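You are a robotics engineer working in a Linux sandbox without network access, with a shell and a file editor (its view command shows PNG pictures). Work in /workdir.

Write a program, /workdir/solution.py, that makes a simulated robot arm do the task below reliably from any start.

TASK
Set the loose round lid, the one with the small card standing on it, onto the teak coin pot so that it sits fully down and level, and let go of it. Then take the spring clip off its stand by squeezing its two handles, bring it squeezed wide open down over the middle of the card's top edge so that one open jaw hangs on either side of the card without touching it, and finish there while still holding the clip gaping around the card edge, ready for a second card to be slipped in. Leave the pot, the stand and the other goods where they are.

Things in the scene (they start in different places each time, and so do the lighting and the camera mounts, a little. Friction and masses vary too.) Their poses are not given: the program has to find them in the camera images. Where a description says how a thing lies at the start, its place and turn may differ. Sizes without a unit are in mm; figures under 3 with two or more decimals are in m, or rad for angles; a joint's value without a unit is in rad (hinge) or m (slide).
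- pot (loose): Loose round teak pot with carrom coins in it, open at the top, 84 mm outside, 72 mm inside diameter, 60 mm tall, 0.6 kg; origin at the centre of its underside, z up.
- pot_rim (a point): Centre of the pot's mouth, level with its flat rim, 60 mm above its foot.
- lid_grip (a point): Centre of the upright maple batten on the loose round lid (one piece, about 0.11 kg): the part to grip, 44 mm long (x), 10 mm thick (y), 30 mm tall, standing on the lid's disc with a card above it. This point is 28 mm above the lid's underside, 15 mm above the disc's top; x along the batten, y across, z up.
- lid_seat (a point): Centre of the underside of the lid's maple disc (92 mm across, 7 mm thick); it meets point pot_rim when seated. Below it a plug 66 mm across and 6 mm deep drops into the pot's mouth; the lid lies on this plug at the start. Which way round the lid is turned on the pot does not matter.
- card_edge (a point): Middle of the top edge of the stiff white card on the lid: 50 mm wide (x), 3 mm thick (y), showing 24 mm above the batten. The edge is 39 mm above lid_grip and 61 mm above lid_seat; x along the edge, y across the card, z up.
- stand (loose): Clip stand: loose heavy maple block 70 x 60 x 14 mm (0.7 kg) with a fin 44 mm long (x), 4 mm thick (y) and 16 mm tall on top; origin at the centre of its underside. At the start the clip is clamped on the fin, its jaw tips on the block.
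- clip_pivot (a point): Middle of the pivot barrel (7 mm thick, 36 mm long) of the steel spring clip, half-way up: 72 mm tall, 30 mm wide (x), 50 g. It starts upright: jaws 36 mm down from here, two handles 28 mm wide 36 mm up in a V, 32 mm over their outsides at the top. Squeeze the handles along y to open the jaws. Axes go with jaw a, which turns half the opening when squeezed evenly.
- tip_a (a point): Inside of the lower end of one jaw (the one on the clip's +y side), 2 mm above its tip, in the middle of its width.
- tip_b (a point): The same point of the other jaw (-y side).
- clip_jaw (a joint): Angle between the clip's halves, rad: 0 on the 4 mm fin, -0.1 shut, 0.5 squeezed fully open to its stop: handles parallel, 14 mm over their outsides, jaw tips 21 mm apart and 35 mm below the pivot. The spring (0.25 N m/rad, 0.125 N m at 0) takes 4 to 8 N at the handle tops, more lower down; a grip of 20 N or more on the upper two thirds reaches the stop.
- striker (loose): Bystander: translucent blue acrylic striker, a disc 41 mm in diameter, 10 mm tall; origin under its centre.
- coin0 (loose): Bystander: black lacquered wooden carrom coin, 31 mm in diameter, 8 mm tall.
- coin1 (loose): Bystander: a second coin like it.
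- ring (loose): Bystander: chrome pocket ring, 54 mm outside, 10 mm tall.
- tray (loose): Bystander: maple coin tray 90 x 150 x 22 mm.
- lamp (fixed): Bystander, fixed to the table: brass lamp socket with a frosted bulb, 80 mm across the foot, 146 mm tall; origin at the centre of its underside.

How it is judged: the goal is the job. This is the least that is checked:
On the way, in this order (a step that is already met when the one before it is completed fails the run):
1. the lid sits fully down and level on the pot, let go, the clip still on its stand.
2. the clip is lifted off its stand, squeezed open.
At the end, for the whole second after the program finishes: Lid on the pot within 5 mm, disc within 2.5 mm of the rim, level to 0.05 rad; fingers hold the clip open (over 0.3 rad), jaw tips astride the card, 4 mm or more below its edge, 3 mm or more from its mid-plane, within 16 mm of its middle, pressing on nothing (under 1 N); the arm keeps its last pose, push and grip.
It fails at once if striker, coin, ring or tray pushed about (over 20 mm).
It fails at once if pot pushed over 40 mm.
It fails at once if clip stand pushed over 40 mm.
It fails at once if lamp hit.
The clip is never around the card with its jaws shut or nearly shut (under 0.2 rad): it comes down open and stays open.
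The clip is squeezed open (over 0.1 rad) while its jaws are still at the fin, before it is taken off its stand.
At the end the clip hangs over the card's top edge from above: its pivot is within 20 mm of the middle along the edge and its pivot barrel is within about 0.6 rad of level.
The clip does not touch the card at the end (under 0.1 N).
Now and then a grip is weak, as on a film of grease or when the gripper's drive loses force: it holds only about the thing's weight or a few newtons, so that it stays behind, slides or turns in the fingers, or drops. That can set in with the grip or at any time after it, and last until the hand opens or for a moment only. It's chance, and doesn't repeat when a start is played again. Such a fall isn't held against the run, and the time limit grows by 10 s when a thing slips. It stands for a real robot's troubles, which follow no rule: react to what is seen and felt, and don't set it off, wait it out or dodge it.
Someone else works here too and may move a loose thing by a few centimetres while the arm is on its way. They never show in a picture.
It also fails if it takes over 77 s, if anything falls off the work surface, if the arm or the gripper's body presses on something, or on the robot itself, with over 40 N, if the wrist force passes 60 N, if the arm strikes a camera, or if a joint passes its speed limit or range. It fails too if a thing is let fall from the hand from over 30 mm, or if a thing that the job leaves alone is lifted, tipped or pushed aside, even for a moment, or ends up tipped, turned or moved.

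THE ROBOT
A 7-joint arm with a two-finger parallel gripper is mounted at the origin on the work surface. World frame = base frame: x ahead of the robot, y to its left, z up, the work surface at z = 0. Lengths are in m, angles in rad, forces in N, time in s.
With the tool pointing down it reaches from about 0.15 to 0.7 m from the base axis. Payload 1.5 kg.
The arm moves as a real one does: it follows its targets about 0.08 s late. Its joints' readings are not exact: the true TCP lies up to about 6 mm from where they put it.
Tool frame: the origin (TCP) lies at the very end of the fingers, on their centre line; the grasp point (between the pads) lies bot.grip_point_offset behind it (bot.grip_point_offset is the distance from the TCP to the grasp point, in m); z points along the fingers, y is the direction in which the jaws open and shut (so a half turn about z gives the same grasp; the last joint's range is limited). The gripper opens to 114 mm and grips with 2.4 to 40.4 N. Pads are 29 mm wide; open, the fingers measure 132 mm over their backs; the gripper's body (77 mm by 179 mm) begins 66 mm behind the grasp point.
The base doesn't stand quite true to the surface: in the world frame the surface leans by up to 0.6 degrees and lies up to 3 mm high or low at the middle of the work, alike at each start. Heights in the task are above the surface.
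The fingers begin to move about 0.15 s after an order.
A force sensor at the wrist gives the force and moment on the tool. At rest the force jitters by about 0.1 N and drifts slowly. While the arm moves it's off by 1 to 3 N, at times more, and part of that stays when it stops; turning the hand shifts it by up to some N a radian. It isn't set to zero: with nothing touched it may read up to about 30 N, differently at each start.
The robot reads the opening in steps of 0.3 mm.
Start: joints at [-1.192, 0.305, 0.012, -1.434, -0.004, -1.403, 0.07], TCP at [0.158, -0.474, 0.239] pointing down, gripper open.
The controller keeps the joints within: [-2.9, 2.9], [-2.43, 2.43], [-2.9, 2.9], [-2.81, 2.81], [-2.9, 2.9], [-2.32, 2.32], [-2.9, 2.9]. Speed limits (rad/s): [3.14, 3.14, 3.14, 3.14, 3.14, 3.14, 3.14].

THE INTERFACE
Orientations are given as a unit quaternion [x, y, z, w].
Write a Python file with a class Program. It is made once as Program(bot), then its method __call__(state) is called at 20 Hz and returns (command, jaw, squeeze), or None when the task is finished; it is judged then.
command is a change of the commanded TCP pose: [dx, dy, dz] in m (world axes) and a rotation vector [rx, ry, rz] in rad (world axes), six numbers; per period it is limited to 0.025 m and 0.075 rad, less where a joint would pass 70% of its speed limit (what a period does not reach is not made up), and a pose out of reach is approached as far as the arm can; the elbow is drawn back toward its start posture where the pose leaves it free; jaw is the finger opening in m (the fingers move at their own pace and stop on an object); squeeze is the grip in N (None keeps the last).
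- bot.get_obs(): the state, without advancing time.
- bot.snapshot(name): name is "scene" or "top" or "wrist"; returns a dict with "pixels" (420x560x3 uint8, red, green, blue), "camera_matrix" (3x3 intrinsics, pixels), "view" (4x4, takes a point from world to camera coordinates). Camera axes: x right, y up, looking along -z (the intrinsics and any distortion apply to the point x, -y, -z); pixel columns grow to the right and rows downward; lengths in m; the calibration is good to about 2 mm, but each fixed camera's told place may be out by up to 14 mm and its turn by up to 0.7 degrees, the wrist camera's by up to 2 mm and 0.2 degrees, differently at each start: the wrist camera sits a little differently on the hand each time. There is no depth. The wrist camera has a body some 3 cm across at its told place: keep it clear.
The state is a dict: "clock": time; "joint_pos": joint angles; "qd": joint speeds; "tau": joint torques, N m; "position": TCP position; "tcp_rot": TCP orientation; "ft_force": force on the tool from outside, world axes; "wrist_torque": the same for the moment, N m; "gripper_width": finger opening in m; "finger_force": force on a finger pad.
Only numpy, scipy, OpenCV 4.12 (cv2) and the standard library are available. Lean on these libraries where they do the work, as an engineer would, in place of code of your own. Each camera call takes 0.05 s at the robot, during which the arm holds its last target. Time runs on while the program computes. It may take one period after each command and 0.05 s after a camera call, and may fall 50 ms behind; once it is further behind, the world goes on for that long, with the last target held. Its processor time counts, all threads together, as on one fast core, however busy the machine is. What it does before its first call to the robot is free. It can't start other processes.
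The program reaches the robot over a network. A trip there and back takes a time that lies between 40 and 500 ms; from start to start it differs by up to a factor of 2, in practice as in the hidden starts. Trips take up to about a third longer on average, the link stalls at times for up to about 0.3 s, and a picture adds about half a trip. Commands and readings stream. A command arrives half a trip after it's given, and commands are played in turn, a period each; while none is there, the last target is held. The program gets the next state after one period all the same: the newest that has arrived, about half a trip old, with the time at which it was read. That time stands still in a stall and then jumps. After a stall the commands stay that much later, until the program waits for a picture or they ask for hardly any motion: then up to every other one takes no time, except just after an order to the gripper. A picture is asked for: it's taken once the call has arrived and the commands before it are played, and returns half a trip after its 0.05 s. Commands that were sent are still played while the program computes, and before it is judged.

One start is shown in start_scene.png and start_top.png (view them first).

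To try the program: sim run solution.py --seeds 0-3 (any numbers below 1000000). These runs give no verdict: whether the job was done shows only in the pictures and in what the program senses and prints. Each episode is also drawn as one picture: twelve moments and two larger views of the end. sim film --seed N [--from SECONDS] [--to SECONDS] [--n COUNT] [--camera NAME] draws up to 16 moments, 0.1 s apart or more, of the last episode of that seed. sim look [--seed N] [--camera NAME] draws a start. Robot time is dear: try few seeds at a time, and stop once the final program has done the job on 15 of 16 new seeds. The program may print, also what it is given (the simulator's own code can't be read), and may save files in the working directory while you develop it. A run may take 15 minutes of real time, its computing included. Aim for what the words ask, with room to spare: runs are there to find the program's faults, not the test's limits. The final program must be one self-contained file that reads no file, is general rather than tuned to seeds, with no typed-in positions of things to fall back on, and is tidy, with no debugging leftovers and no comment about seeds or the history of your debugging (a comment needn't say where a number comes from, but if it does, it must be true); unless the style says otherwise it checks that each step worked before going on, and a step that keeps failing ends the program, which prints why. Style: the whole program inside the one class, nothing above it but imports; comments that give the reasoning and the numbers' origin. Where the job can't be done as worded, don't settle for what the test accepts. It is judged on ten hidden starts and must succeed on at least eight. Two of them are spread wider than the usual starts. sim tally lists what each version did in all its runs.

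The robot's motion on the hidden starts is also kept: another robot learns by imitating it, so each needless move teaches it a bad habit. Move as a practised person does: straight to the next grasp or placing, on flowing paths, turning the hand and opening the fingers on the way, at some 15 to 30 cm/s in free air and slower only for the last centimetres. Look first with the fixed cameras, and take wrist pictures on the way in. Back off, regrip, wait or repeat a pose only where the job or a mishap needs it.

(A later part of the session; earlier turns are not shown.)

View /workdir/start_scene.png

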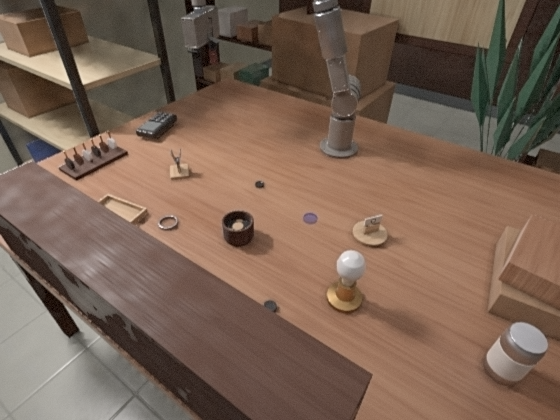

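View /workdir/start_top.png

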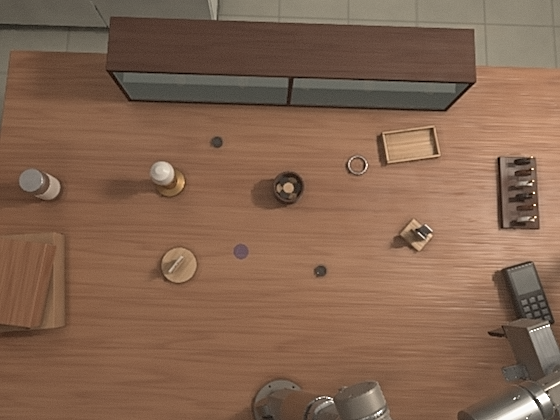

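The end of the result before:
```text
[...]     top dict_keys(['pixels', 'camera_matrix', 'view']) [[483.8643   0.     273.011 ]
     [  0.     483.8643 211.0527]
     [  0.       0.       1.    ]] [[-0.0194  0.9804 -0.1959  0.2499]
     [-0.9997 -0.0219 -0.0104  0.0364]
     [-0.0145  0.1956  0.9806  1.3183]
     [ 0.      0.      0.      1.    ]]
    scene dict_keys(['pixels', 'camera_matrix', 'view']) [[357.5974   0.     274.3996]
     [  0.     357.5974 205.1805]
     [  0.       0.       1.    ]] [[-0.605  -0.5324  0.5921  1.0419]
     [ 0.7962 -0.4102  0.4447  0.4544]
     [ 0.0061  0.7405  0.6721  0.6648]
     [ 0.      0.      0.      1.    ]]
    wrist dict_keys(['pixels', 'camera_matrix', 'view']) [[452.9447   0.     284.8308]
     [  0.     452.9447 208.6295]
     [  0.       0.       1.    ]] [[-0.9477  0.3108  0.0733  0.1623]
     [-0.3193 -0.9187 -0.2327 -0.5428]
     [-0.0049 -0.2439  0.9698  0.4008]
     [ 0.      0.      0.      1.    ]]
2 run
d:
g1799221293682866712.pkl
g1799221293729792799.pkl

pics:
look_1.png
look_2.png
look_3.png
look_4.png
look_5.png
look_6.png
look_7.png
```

```bash
cd /workdir; rm d/*; sed -i '/print(/d;/for n in(.top.,.scene.,.wrist.):$/d' grab.py; cat grab.py; sim run grab.py --seeds 0-23 | grep -c ran; python3 -c "
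import pickle,glob,cv2,numpy as np
F=sorted(glob.glob('d/g*'))
I=[pickle.load(open(f,'rb'))['top']['pixels'][60:360,80:500,::-1] for f in F]
cv2.imwrite('m.png',np.vstack([np.hstack(I[i:i+4]) for i in range(0,24,4)]))
"; ls pics
```

View /workdir/m.png

```text
import numpy as np, pickle, time, os
class Program:
    def __init__(s,bot):
        s.bot=bot
        o=bot.get_obs()
        D={n:bot.snapshot(n) for n in('top','scene','wrist')}
        D['obs']=o
        k=len([f for f in os.listdir('d') if f.startswith('g')])
        pickle.dump(D,open(f'd/g{time.time_ns()}.pkl','wb'))
        np.set_printoptions(precision=4,suppress=True)
    def __call__(s,st): return None
24
look_1.png
look_2.png
look_3.png
look_4.png
look_5.png
look_6.png
look_7.png
```

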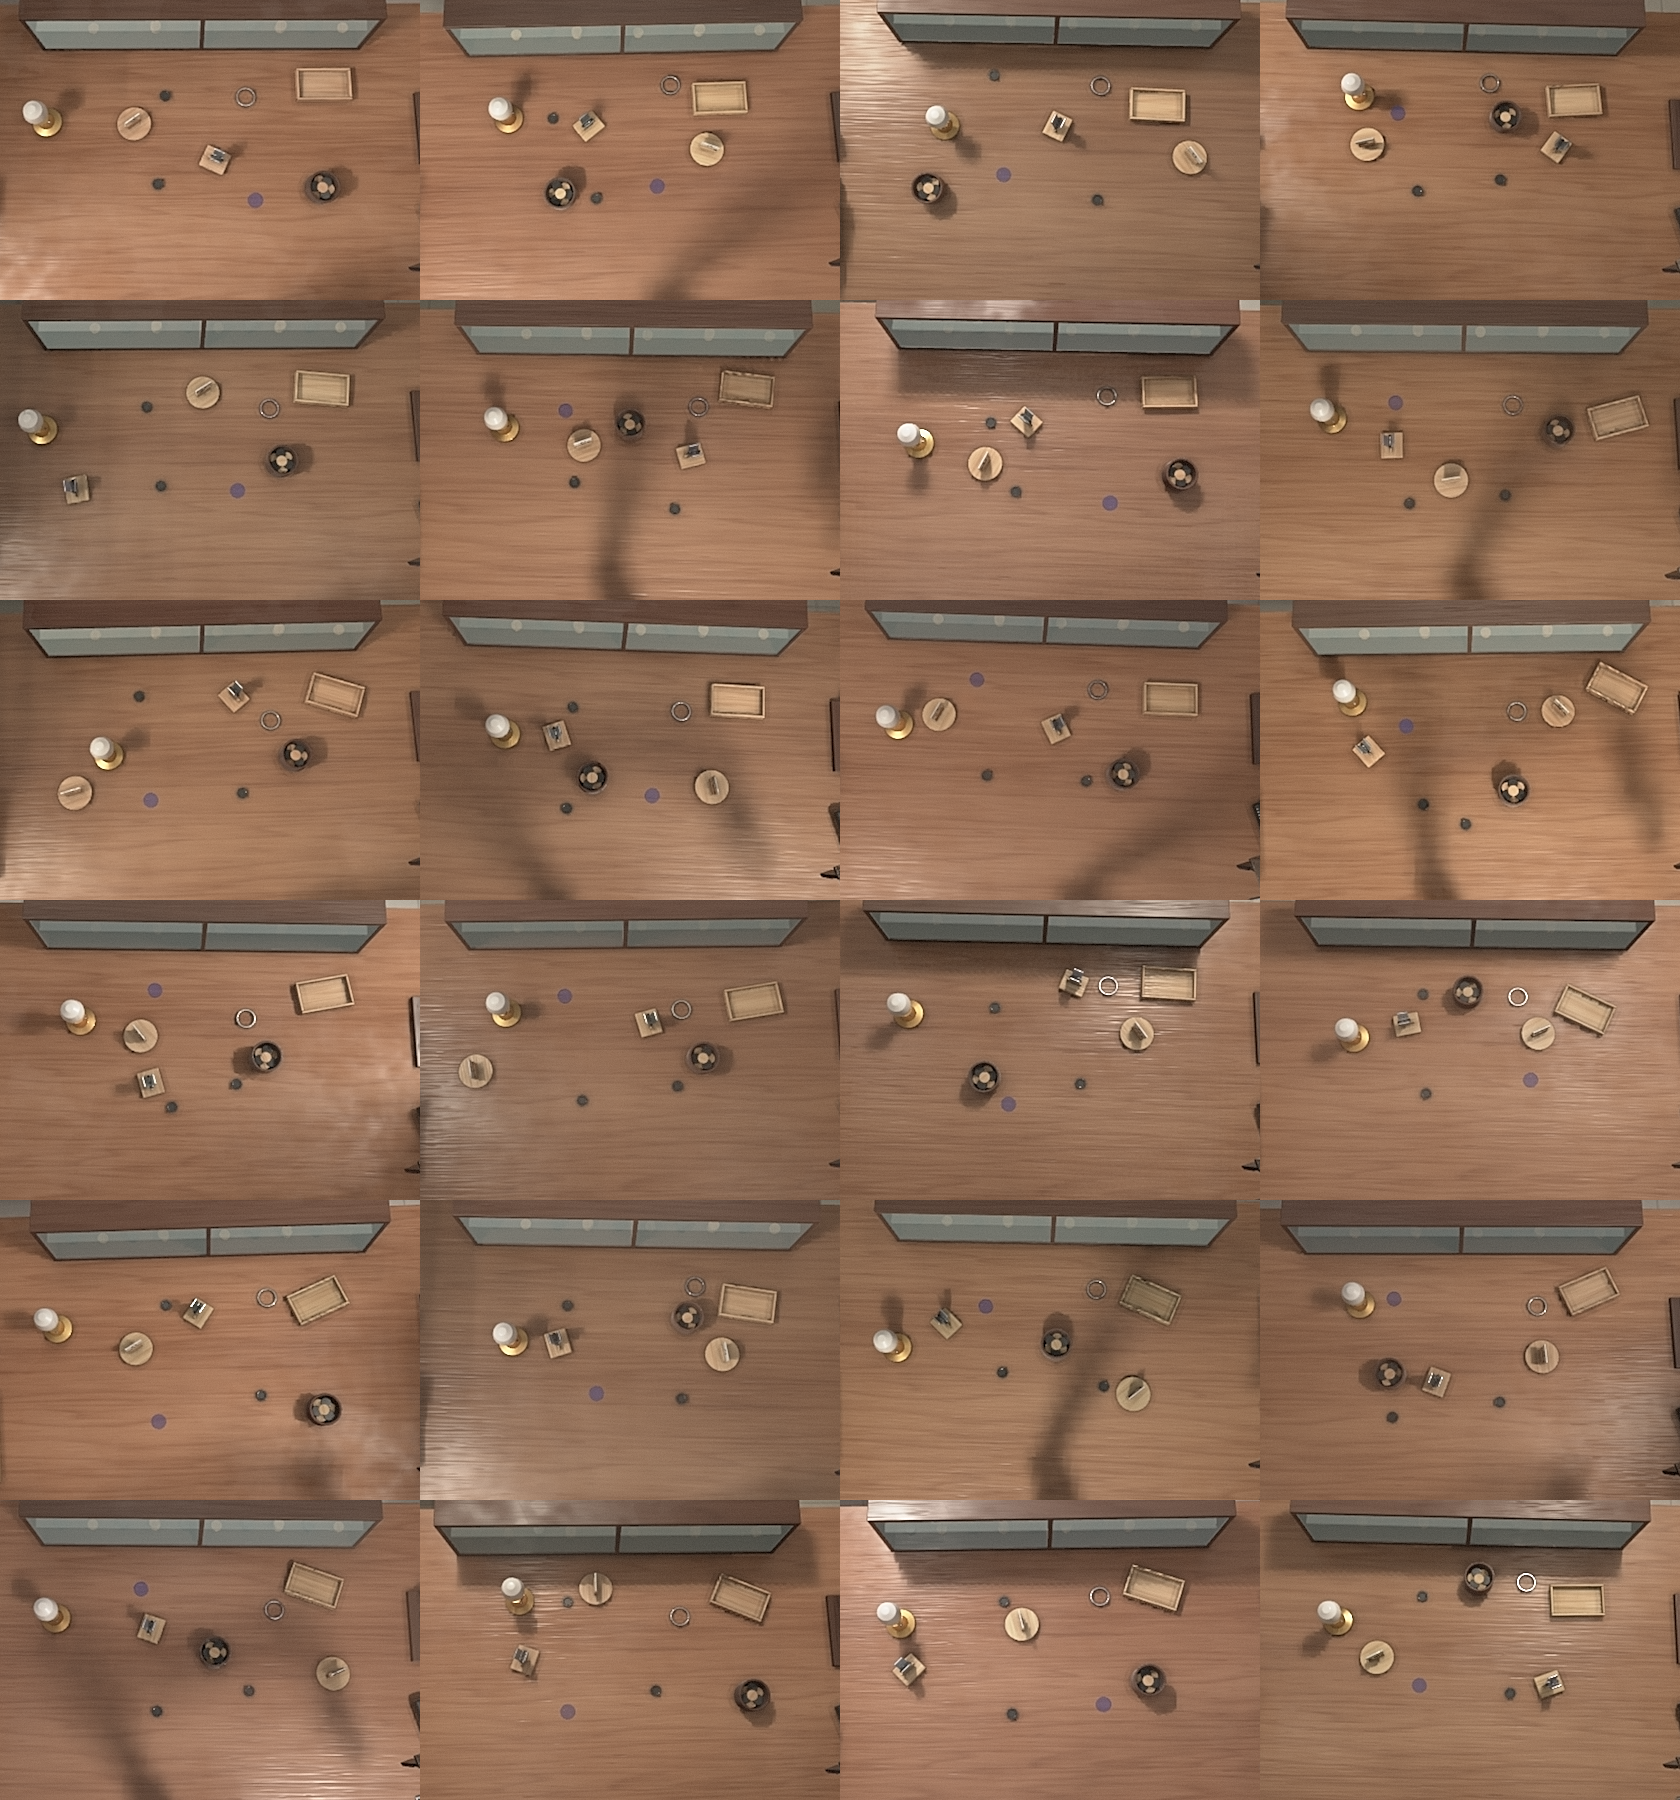

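```bash
cd /workdir; cat > u.py <<'E'
import pickle,glob,cv2,numpy as np
np.set_printoptions(precision=4,suppress=True,linewidth=150)
G=[pickle.load(open(f,'rb')) for f in sorted(glob.glob('d/g*'))]
def proj(s,P):
    P=np.asarray(P,float);q=P@s['view'][:3,:3].T+s['view'][:3,3]
    K=s['camera_matrix'];return np.stack([K[0,2]+K[0,0]*q[...,0]/-q[...,2],K[1,2]+K[1,1]*q[...,1]/q[...,2]],-1)
def rect(s,z,x0=.15,x1=.85,y0=-.55,y1=.55,r=.002):
    X,Y=np.meshgrid(np.arange(x1,x0,-r),np.arange(y1,y0,-r),indexing='ij')
    uv=proj(s,np.stack([X,Y,0*X+z],-1)).astype(np.float32)
    return cv2.remap(s['pixels'],uv[...,0],uv[...,1],cv2.INTER_CUBIC)
def tile(I,n):
    I=list(I)
    while len(I)%n: I.append(0*I[0])
    return np.vstack([np.hstack(I[i:i+n]) for i in range(0,len(I),n)])
E
python3 -c "
from u import *
o=[]
for i in (2,7,14,18,21):
    a=rect(G[i]['top'],.013);f=np.log(a.astype(float)+4)
    c1=f[...,1]-f[...,0];c2=2*f[...,1]-f[...,0]-f[...,2]
    g=lambda c,k:np.repeat(np.clip(128+k*(c-np.median(c)),0,255).astype(np.uint8)[...,None],3,2)
    o+=[a[...,::-1],g(c1,700),g(c2,700)]
cv2.imwrite('m.png',tile(o,3))
"
```

View /workdir/m.png

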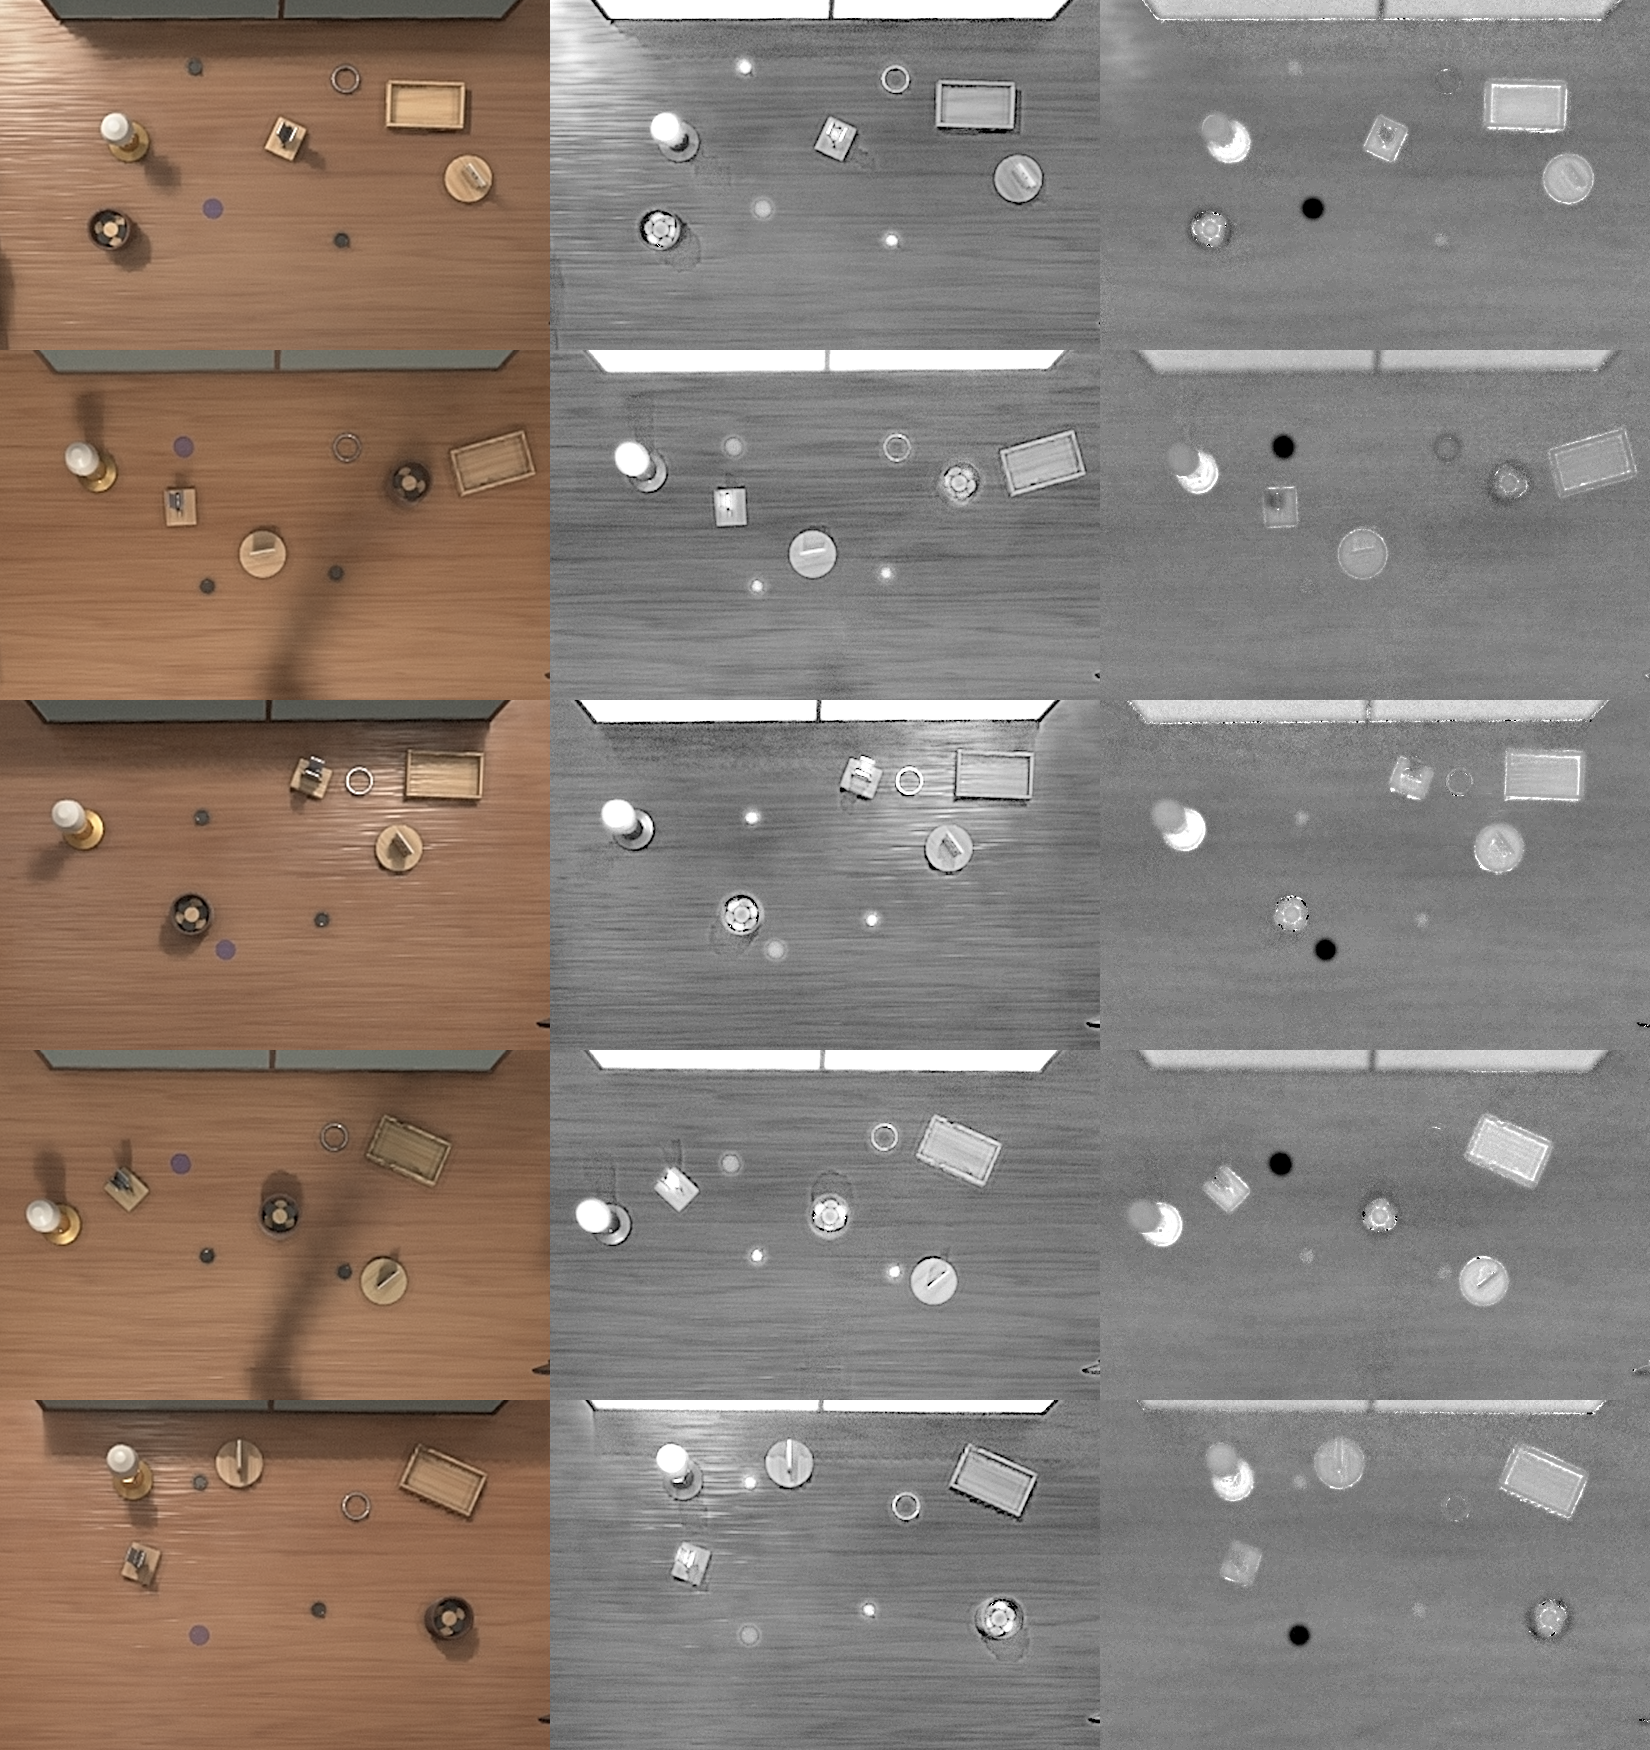

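```bash
cd /workdir; cat > coarse.py <<'E'
from u import *
import time
def plan(s,z,c,half,r):
    xs=c[0]+np.arange(-half[0],half[0],r);ys=c[1]+np.arange(-half[1],half[1],r)
    X,Y=np.meshgrid(xs,ys,indexing='ij')
    uv=proj(s,np.stack([X,Y,0*X+z],-1)).astype(np.float32)
    return cv2.remap(s['f'],uv[...,0],uv[...,1],cv2.INTER_LINEAR,borderMode=cv2.BORDER_REPLICATE),xs,ys
def feats(s):
    f=np.log(cv2.GaussianBlur(s['pixels'].astype(np.float32),(0,0),.7)+6)
    R,Gr,B=cv2.split(f)
    s['f']=cv2.merge([(R+Gr+B)/3,(Gr-R)*.5+(2*Gr-R-B),Gr-R, 2*Gr-R-B])
def circle(R,n=48):
    a=np.arange(n)*2*np.pi/n;N=np.c_[np.cos(a),np.sin(a)];return R*N,N
def box(a,b,yaw,n=10):
    t=np.linspace(-.85,.85,n);o=np.ones(n)
    P=np.r_[np.c_[a*o,b*t],np.c_[-a*o,b*t],np.c_[a*t,b*o],np.c_[a*t,-b*o]]
    N=np.repeat([[1,0],[-1,0],[0,1],[0,-1]],n,0)
    R=np.array([[np.cos(yaw),-np.sin(yaw)],[np.sin(yaw),np.cos(yaw)]]);return P@R.T,N@R.T
def grad(ch,soft):
    ch=cv2.GaussianBlur(ch,(0,0),.8)
    gx=cv2.Sobel(ch,-1,0,1)/8;gy=cv2.Sobel(ch,-1,1,0)/8
    m=np.sqrt(gx*gx+gy*gy+soft**2);return gx/m,gy/m
def match(g,P,N,r):
    I=np.round(P/r).astype(int);h=np.abs(I).max();S=0
    for k in(0,1):
        K=np.zeros((2*h+1,)*2,np.float32);np.add.at(K,(I[:,0]+h,I[:,1]+h),-N[:,k]/len(P))
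        S=S+cv2.filter2D(g[k],-1,K,borderType=cv2.BORDER_CONSTANT)
    return S
def peak(S,xs,ys):
    i,j=np.unravel_index(S.argmax(),S.shape);p=np.array([xs[i],ys[j]])
    S2=S.copy();S2[np.hypot(xs[:,None]-p[0],ys[None]-p[1])<.04]=0
    return p,S[i,j],S2.max()
def detect(s):
    feats(s);r=.0025;c=(.48,0);h=(.33,.56);o={}
    f,xs,ys=plan(s,.06,c,h,r);o['pot']=peak(match(grad(-f[...,0],.04),*circle(.042),r),xs,ys)
    f,xs,ys=plan(s,.116,c,h,r);o['lamp']=peak(match(grad(f[...,2],.02),*circle(.03),r)+match(grad(f[...,0],.03),*circle(.03),r),xs,ys)
    f,xs,ys=plan(s,.013,c,h,r);g=grad(f[...,1],.012)
    o['lid']=peak(match(g,*circle(.046),r),xs,ys)
    Y=np.arange(0,np.pi,np.pi/24);S=np.array([match(g,*box(.035,.03,y),r) for y in Y])
    for k in('lid','lamp','pot'): S[:,np.hypot(xs[:,None]-o[k][0][0],ys[None]-o[k][0][1])<.06]=0
    o['stand']=peak(S.max(0),xs,ys);o['syaw']=Y[S.reshape(len(Y),-1).max(1).argmax()]
    # card
    p=o['lid'][0];Y=np.arange(0,np.pi,np.pi/36);t=np.linspace(-.022,.022,12);best=[]
    L=np.log(s['pixels'].astype(np.float32)+6);W=L[...,2]
    for y in Y:
        d=np.array([np.cos(y),np.sin(y),0]);n=np.array([-d[1],d[0],0]);offs=np.arange(-.008,.0081,.001)
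        uv=proj(s,np.r_[p,.067]+t[None,:,None]*d+offs[:,None,None]*n).astype(np.float32)
        v=cv2.remap(W,uv[...,0],uv[...,1],cv2.INTER_LINEAR)
        rd=v[4:-4]-.5*(v[:-8]+v[8:]);best.append((rd.mean(1)-.5*rd.std(1)).max())
    o['lyaw']=Y[np.argmax(best)]
    return o
if __name__=='__main__':
  T=[]
  for i,D in enumerate(G):
    s=D['top'];t=time.process_time();o=detect(s);print(i,*[f"{k} {o[k][0].round(3)} {o[k][1]:.2f}/{o[k][2]:.2f}" for k in('pot','lamp','lid','stand')],round(time.process_time()-t,2))
    for k,z in(('lid',.067),('stand',.014)):
        p=o[k][0];c=proj(s,np.r_[p,.03]);M=np.array([[4,0,100-4*c[0]],[0,4,100-4*c[1]]]);im=cv2.warpAffine(s['pixels'][...,::-1].copy(),M,(200,200),flags=cv2.INTER_CUBIC)
        P=box(.035,.03,o['syaw'])[0] if k=='stand' else np.outer([-.035,-.03,.03,.035],[np.cos(o['lyaw']),np.sin(o['lyaw'])])
        for q in proj(s,np.c_[P+p,np.full(len(P),z)]): cv2.circle(im,tuple((M@np.r_[q,1]).astype(int).tolist()),1,(0,255,0),-1)
        T.append(im)
  cv2.imwrite('m.png',tile(T,8))
E
python3 coarse.py
```

View /workdir/m.png

```text
0 pot [ 0.415 -0.303] 0.86/0.59 lamp [0.613 0.425] 1.81/1.32 lid [0.605 0.185] 0.89/0.72 stand [ 0.5   -0.035] 0.90/0.47 0.43
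1 pot [0.4   0.185] 0.75/0.51 lamp [0.61 0.34] 1.87/1.11 lid [ 0.513 -0.208] 0.95/0.74 stand [0.585 0.117] 0.91/0.55 0.41
2 pot [0.385 0.315] 0.86/0.66 lamp [0.383 0.302] 1.47/1.38 lid [ 0.493 -0.385] 0.87/0.75 stand [ 0.573 -0.02 ] 0.87/0.62 0.41
3 pot [ 0.603 -0.165] 0.69/0.52 lamp [0.693 0.3  ] 1.56/1.25 lid [0.548 0.267] 0.90/0.74 stand [ 0.55 -0.26] 0.84/0.67 0.42
4 pot [ 0.47  -0.198] 0.77/0.62 lamp [0.578 0.44 ] 1.81/1.02 lid [ 0.675 -0.005] 0.87/0.72 stand [0.413 0.342] 0.82/0.46 0.41
5 pot [0.573 0.002] 0.64/0.51 lamp [0.58 0.35] 1.89/1.11 lid [0.533 0.127] 0.91/0.74 stand [ 0.503 -0.165] 0.89/0.49 0.41
6 pot [ 0.453 -0.333] 0.72/0.67 lamp [0.533 0.37 ] 1.42/1.23 lid [0.48 0.18] 0.94/0.73 stand [0.6  0.07] 0.89/0.52 0.41
7 pot [ 0.58  -0.265] 0.72/0.50 lamp [0.605 0.357] 1.85/1.13 lid [0.443 0.025] 0.85/0.69 stand [0.538 0.19 ] 0.77/0.45 0.41
8 pot [ 0.505 -0.233] 0.79/0.60 lamp [0.535 0.27 ] 1.65/0.87 lid [0.535 0.275] 0.86/0.86 stand [ 0.69  -0.085] 0.69/0.45 0.41
9 pot [0.443 0.072] 0.81/0.39 lamp [0.56 0.31] 1.90/1.24 lid [ 0.428 -0.258] 0.90/0.78 stand [0.56 0.17] 0.87/0.47 0.41
10 pot [ 0.44  -0.223] 0.75/0.41 lamp [0.56  0.402] 1.77/1.22 lid [0.593 0.29 ] 0.92/0.75 stand [ 0.56  -0.038] 0.89/0.49 0.4
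11 pot [ 0.4   -0.108] 0.63/0.54 lamp [0.65  0.332] 1.88/1.35 lid [ 0.62  -0.248] 0.81/0.72 stand [0.508 0.285] 0.84/0.44 0.39
12 pot [ 0.493 -0.15 ] 0.77/0.70 lamp [0.603 0.342] 1.87/1.52 lid [0.563 0.18 ] 0.93/0.73 stand [0.43 0.15] 0.88/0.56 0.39
13 pot [ 0.495 -0.203] 0.57/0.47 lamp [0.643 0.35 ] 1.58/1.10 lid [0.475 0.425] 0.87/0.73 stand [ 0.605 -0.055] 0.91/0.54 0.41
14 pot [0.41  0.165] 0.75/0.59 lamp [0.595 0.385] 1.68/1.07 lid [ 0.555 -0.248] 0.90/0.72 stand [ 0.693 -0.07 ] 0.80/0.47 0.42
15 pot [0.66 0.02] 0.87/0.49 lamp [0.54 0.33] 1.83/1.57 lid [ 0.56 -0.18] 0.91/0.75 stand [0.583 0.187] 0.85/0.49 0.4
16 pot [ 0.35  -0.295] 0.95/0.46 lamp [0.598 0.415] 1.86/1.74 lid [0.535 0.195] 0.95/0.76 stand [0.633 0.02 ] 0.91/0.49 0.4
17 pot [ 0.588 -0.143] 0.55/0.43 lamp [0.523 0.337] 1.58/1.06 lid [ 0.493 -0.233] 0.90/0.78 stand [0.515 0.215] 0.86/0.43 0.39
18 pot [ 0.52  -0.008] 0.72/0.60 lamp [0.5  0.43] 1.87/1.43 lid [ 0.388 -0.218] 0.92/0.72 stand [0.573 0.295] 0.86/0.49 0.39
19 pot [0.47  0.207] 0.73/0.44 lamp [0.668 0.295] 1.84/1.17 lid [ 0.523 -0.205] 0.90/0.70 stand [0.453 0.08 ] 0.88/0.46 0.39
20 pot [ 0.5   -0.053] 0.69/0.46 lamp [0.595 0.387] 1.88/1.20 lid [ 0.445 -0.383] 0.94/0.74 stand [0.568 0.122] 0.92/0.49 0.4
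21 pot [ 0.408 -0.33 ] 0.78/0.58 lamp [0.698 0.287] 1.52/1.19 lid [0.725 0.072] 0.87/0.62 stand [0.525 0.27 ] 0.85/0.49 0.39
22 pot [ 0.415 -0.255] 0.67/0.57 lamp [ 0.638 -0.133] 1.15/1.14 lid [0.59  0.072] 0.96/0.72 stand [0.47 0.38] 0.88/0.76 0.39
23 pot [ 0.69  -0.043] 0.84/0.61 lamp [0.583 0.345] 1.78/1.75 lid [0.48  0.235] 0.92/0.74 stand [ 0.41  -0.238] 0.88/0.50 0.4
```

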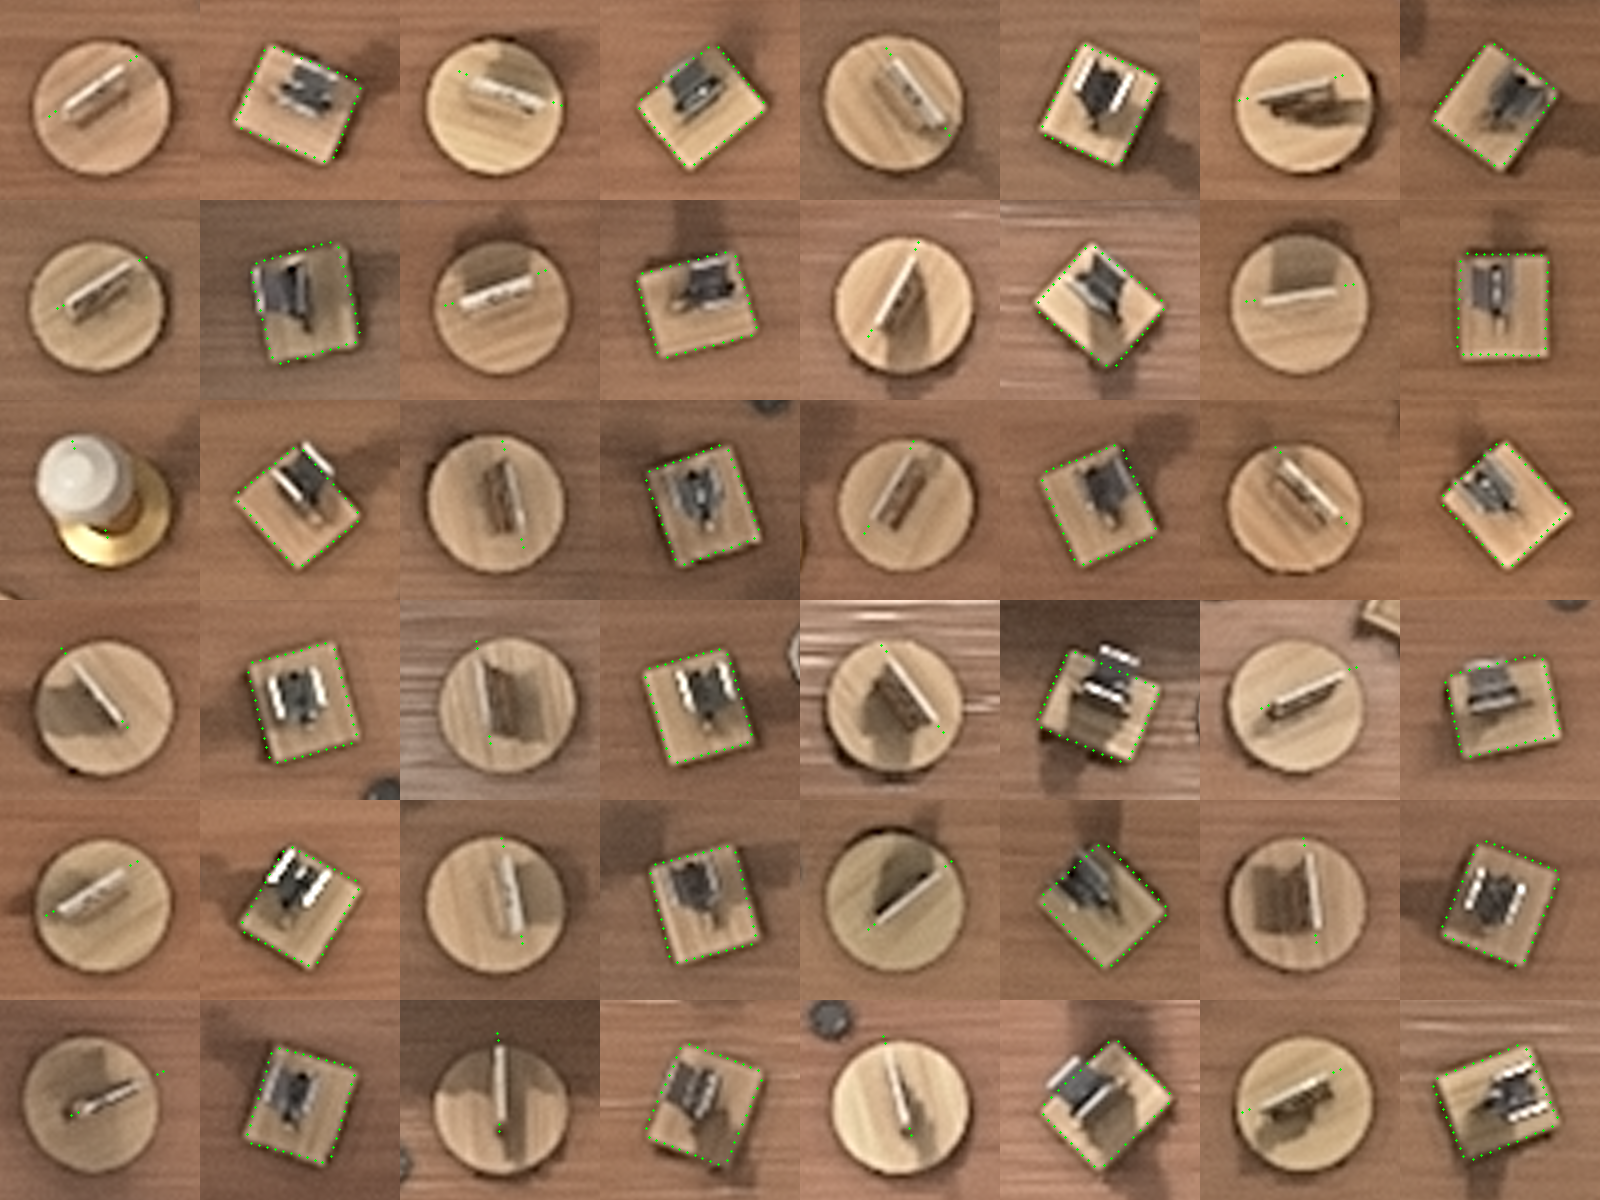

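```bash
cd /workdir; cat > survey.py <<'E'
import numpy as np,pickle,time,cv2
from scipy.spatial.transform import Rotation as Rot
src=open('coarse.py').read().split("if __name__")[0].replace('from u import *','')
exec(open('u.py').read().split('G=[')[0]+'def proj'+open('u.py').read().split('def proj')[1]);exec(src)
def Rz(y): return Rot.from_euler('z',y)*Rot.from_euler('x',np.pi)
class Program:
    def __init__(s,bot):
        s.bot=bot;s.g=s.run();s.log=[];s.pics=[];s.jaw=.06
    def __call__(s,st):
        s.st=st;c=next(s.g,None);s.log.append((st,getattr(s,'p',None)))
        if c is None: pickle.dump((s.log,s.pics),open(f'd/s{time.time_ns()}.pkl','wb'))
        return c
    def go(s,p,y):
        R=Rz(y);w=(R*s.R.inv()).as_rotvec();d=p-s.p
        n=int(max(np.linalg.norm(d)/.2,np.linalg.norm(w)/.8,.5)*20)
        u=np.diff((1-np.cos(np.linspace(0,np.pi,n+1)))/2)
        for k in u:
            s.p=s.p+d*k;yield np.r_[d*k,w*k],s.jaw,20
        s.R=R
    def run(s):
        top=s.bot.snapshot('top');o=detect(dict(top));s.p=s.st['position'].copy();s.R=Rot.from_quat(s.st['tcp_rot'])
        for k,z,y in(('lid',.10,o['lyaw']),('pot',.12,None),('stand',.12,o['syaw'])):
            p=o[k][0];rad=np.arctan2(p[1],p[0]);y=rad if y is None else rad+(y-rad+np.pi/2)%np.pi-np.pi/2
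            yield from s.go(np.r_[p,.19],y)
            s.pics.append((k,o,s.bot.snapshot('wrist'),s.bot.get_obs()))
            yield from s.go(np.r_[p,z+.01],y)
            s.pics.append((k,o,s.bot.snapshot('wrist'),s.bot.get_obs()))
            for i in range(6): yield np.zeros(6),s.jaw,20
            s.pics.append((k,o,s.bot.snapshot('wrist'),s.bot.get_obs()))
            print(k,s.p,s.st['position'],(s.R*Rot.from_quat(s.st['tcp_rot']).inv()).as_rotvec(),s.st['joint_pos'],s.st['clock'])
            if k!='stand':yield from s.go(np.r_[p,.19],y)
E
sim run survey.py --seeds 5-7; sim run survey.py --seeds 21; python3 -c "
from u import *
T=[]
for f in sorted(glob.glob('d/s*')):
    l,P=pickle.load(open(f,'rb'));T+=[p[2]['pixels'][...,::-1] for p in P[1::3]]
cv2.imwrite('m.png',tile(T,3))"
```

View /workdir/m.png

```text
seed 5: ran (14.39 s, 0.34 s of it while the program computed)
  peaks (forces smoothed over 0.04 s; joint_speed as a share of its limit): {'wrist_N': 1.41, 'joint_speed': 0.39}
  printed:
    lid [ 0.675 -0.005  0.11 ] [ 0.6727 -0.008   0.1124] [ 0.0071 -0.0005  0.0042] [-0.067   0.7542  0.22   -1.0525 -0.1609 -1.351   1.1816] 5.125
    pot [ 0.47   -0.1975  0.13  ] [ 0.4672 -0.2003  0.1324] [0.007  0.0039 0.0036] [-0.4004  0.3795  0.0865 -1.6255 -0.0413 -1.1323  0.0987] 8.35
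    stand [0.4125 0.3425 0.13  ] [0.4108 0.3383 0.1323] [0.0036 0.0072 0.0068] [ 0.5898  0.4153  0.232  -1.5726 -0.1096 -1.1635  0.591 ] 12.875
seed 6: ran (13.43 s, 0.33 s of it while the program computed)
  peaks (forces smoothed over 0.04 s; joint_speed as a share of its limit): {'wrist_N': 1.42, 'joint_speed': 0.45}
  printed:
    lid [0.4425 0.025  0.11  ] [0.4399 0.0215 0.1124] [ 0.0069 -0.0031  0.005 ] [-0.0679  0.2513  0.2386 -1.8697 -0.0758 -1.0329  1.6038] 4.4583
    pot [ 0.58  -0.265  0.13 ] [ 0.5776 -0.268   0.1325] [0.0071 0.0038 0.0036] [-0.4748  0.651   0.1727 -1.182  -0.1136 -1.3114  0.1238] 7.8833
    stand [0.5375 0.19   0.13  ] [0.535  0.187  0.1324] [0.0047 0.0062 0.0043] [ 0.2832  0.4938  0.1738 -1.4473 -0.0953 -1.2047  0.4748] 11.9333
seed 7: ran (15.47 s, 0.31 s of it while the program computed)
  peaks (forces smoothed over 0.04 s; joint_speed as a share of its limit): {'wrist_N': 4.27, 'joint_speed': 0.26}
  printed:
    lid [0.48 0.18 0.11] [0.4775 0.1765 0.1123] [0.0073 0.0036 0.0046] [ 0.1928  0.3824  0.3102 -1.6862 -0.1378 -1.0938  0.9864] 5.2417
    pot [ 0.4525 -0.3325  0.13  ] [ 0.4501 -0.3355  0.1317] [0.0071 0.0012 0.0034] [-0.5496  0.5125 -0.0437 -1.4287  0.0173 -1.1959  0.0431] 9.675
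    stand [0.6  0.07 0.13] [0.5974 0.065  0.1322] [-0.0007  0.0075  0.0072] [ 0.0064  0.5597  0.2546 -1.3418 -0.1425 -1.2503 -0.6415] 13.925
seed 5 drawn, picture: /workdir/pics/film_29_5.png
seed 6 drawn, picture: /workdir/pics/film_29_6.png
seed 7 drawn, picture: /workdir/pics/film_29_7.png
3 run
seed 21: ran (16.04 s, 0.35 s of it while the program computed)
  peaks (forces smoothed over 0.04 s; joint_speed as a share of its limit): {'wrist_N': 1.77, 'joint_speed': 0.23}
  printed:
    lid [0.725  0.0725 0.11  ] [0.7225 0.0686 0.1126] [0.005  0.0063 0.0058] [ 0.0284  0.8957  0.3077 -0.7845 -0.246  -1.4825  0.2511] 5.4667
    pot [ 0.4075 -0.33    0.13  ] [ 0.4051 -0.3328  0.1328] [0.0079 0.0025 0.0031] [-0.5713  0.4364 -0.0706 -1.548   0.0274 -1.1516  0.0375] 9.7667
    stand [0.525 0.27  0.13 ] [0.5227 0.2669 0.1325] [0.0061 0.004  0.0046] [ 0.4216  0.54    0.1759 -1.3716 -0.103  -1.2384  1.0038] 14.5583
seed 21 drawn, picture: /workdir/pics/film_30_21.png
1 run
```

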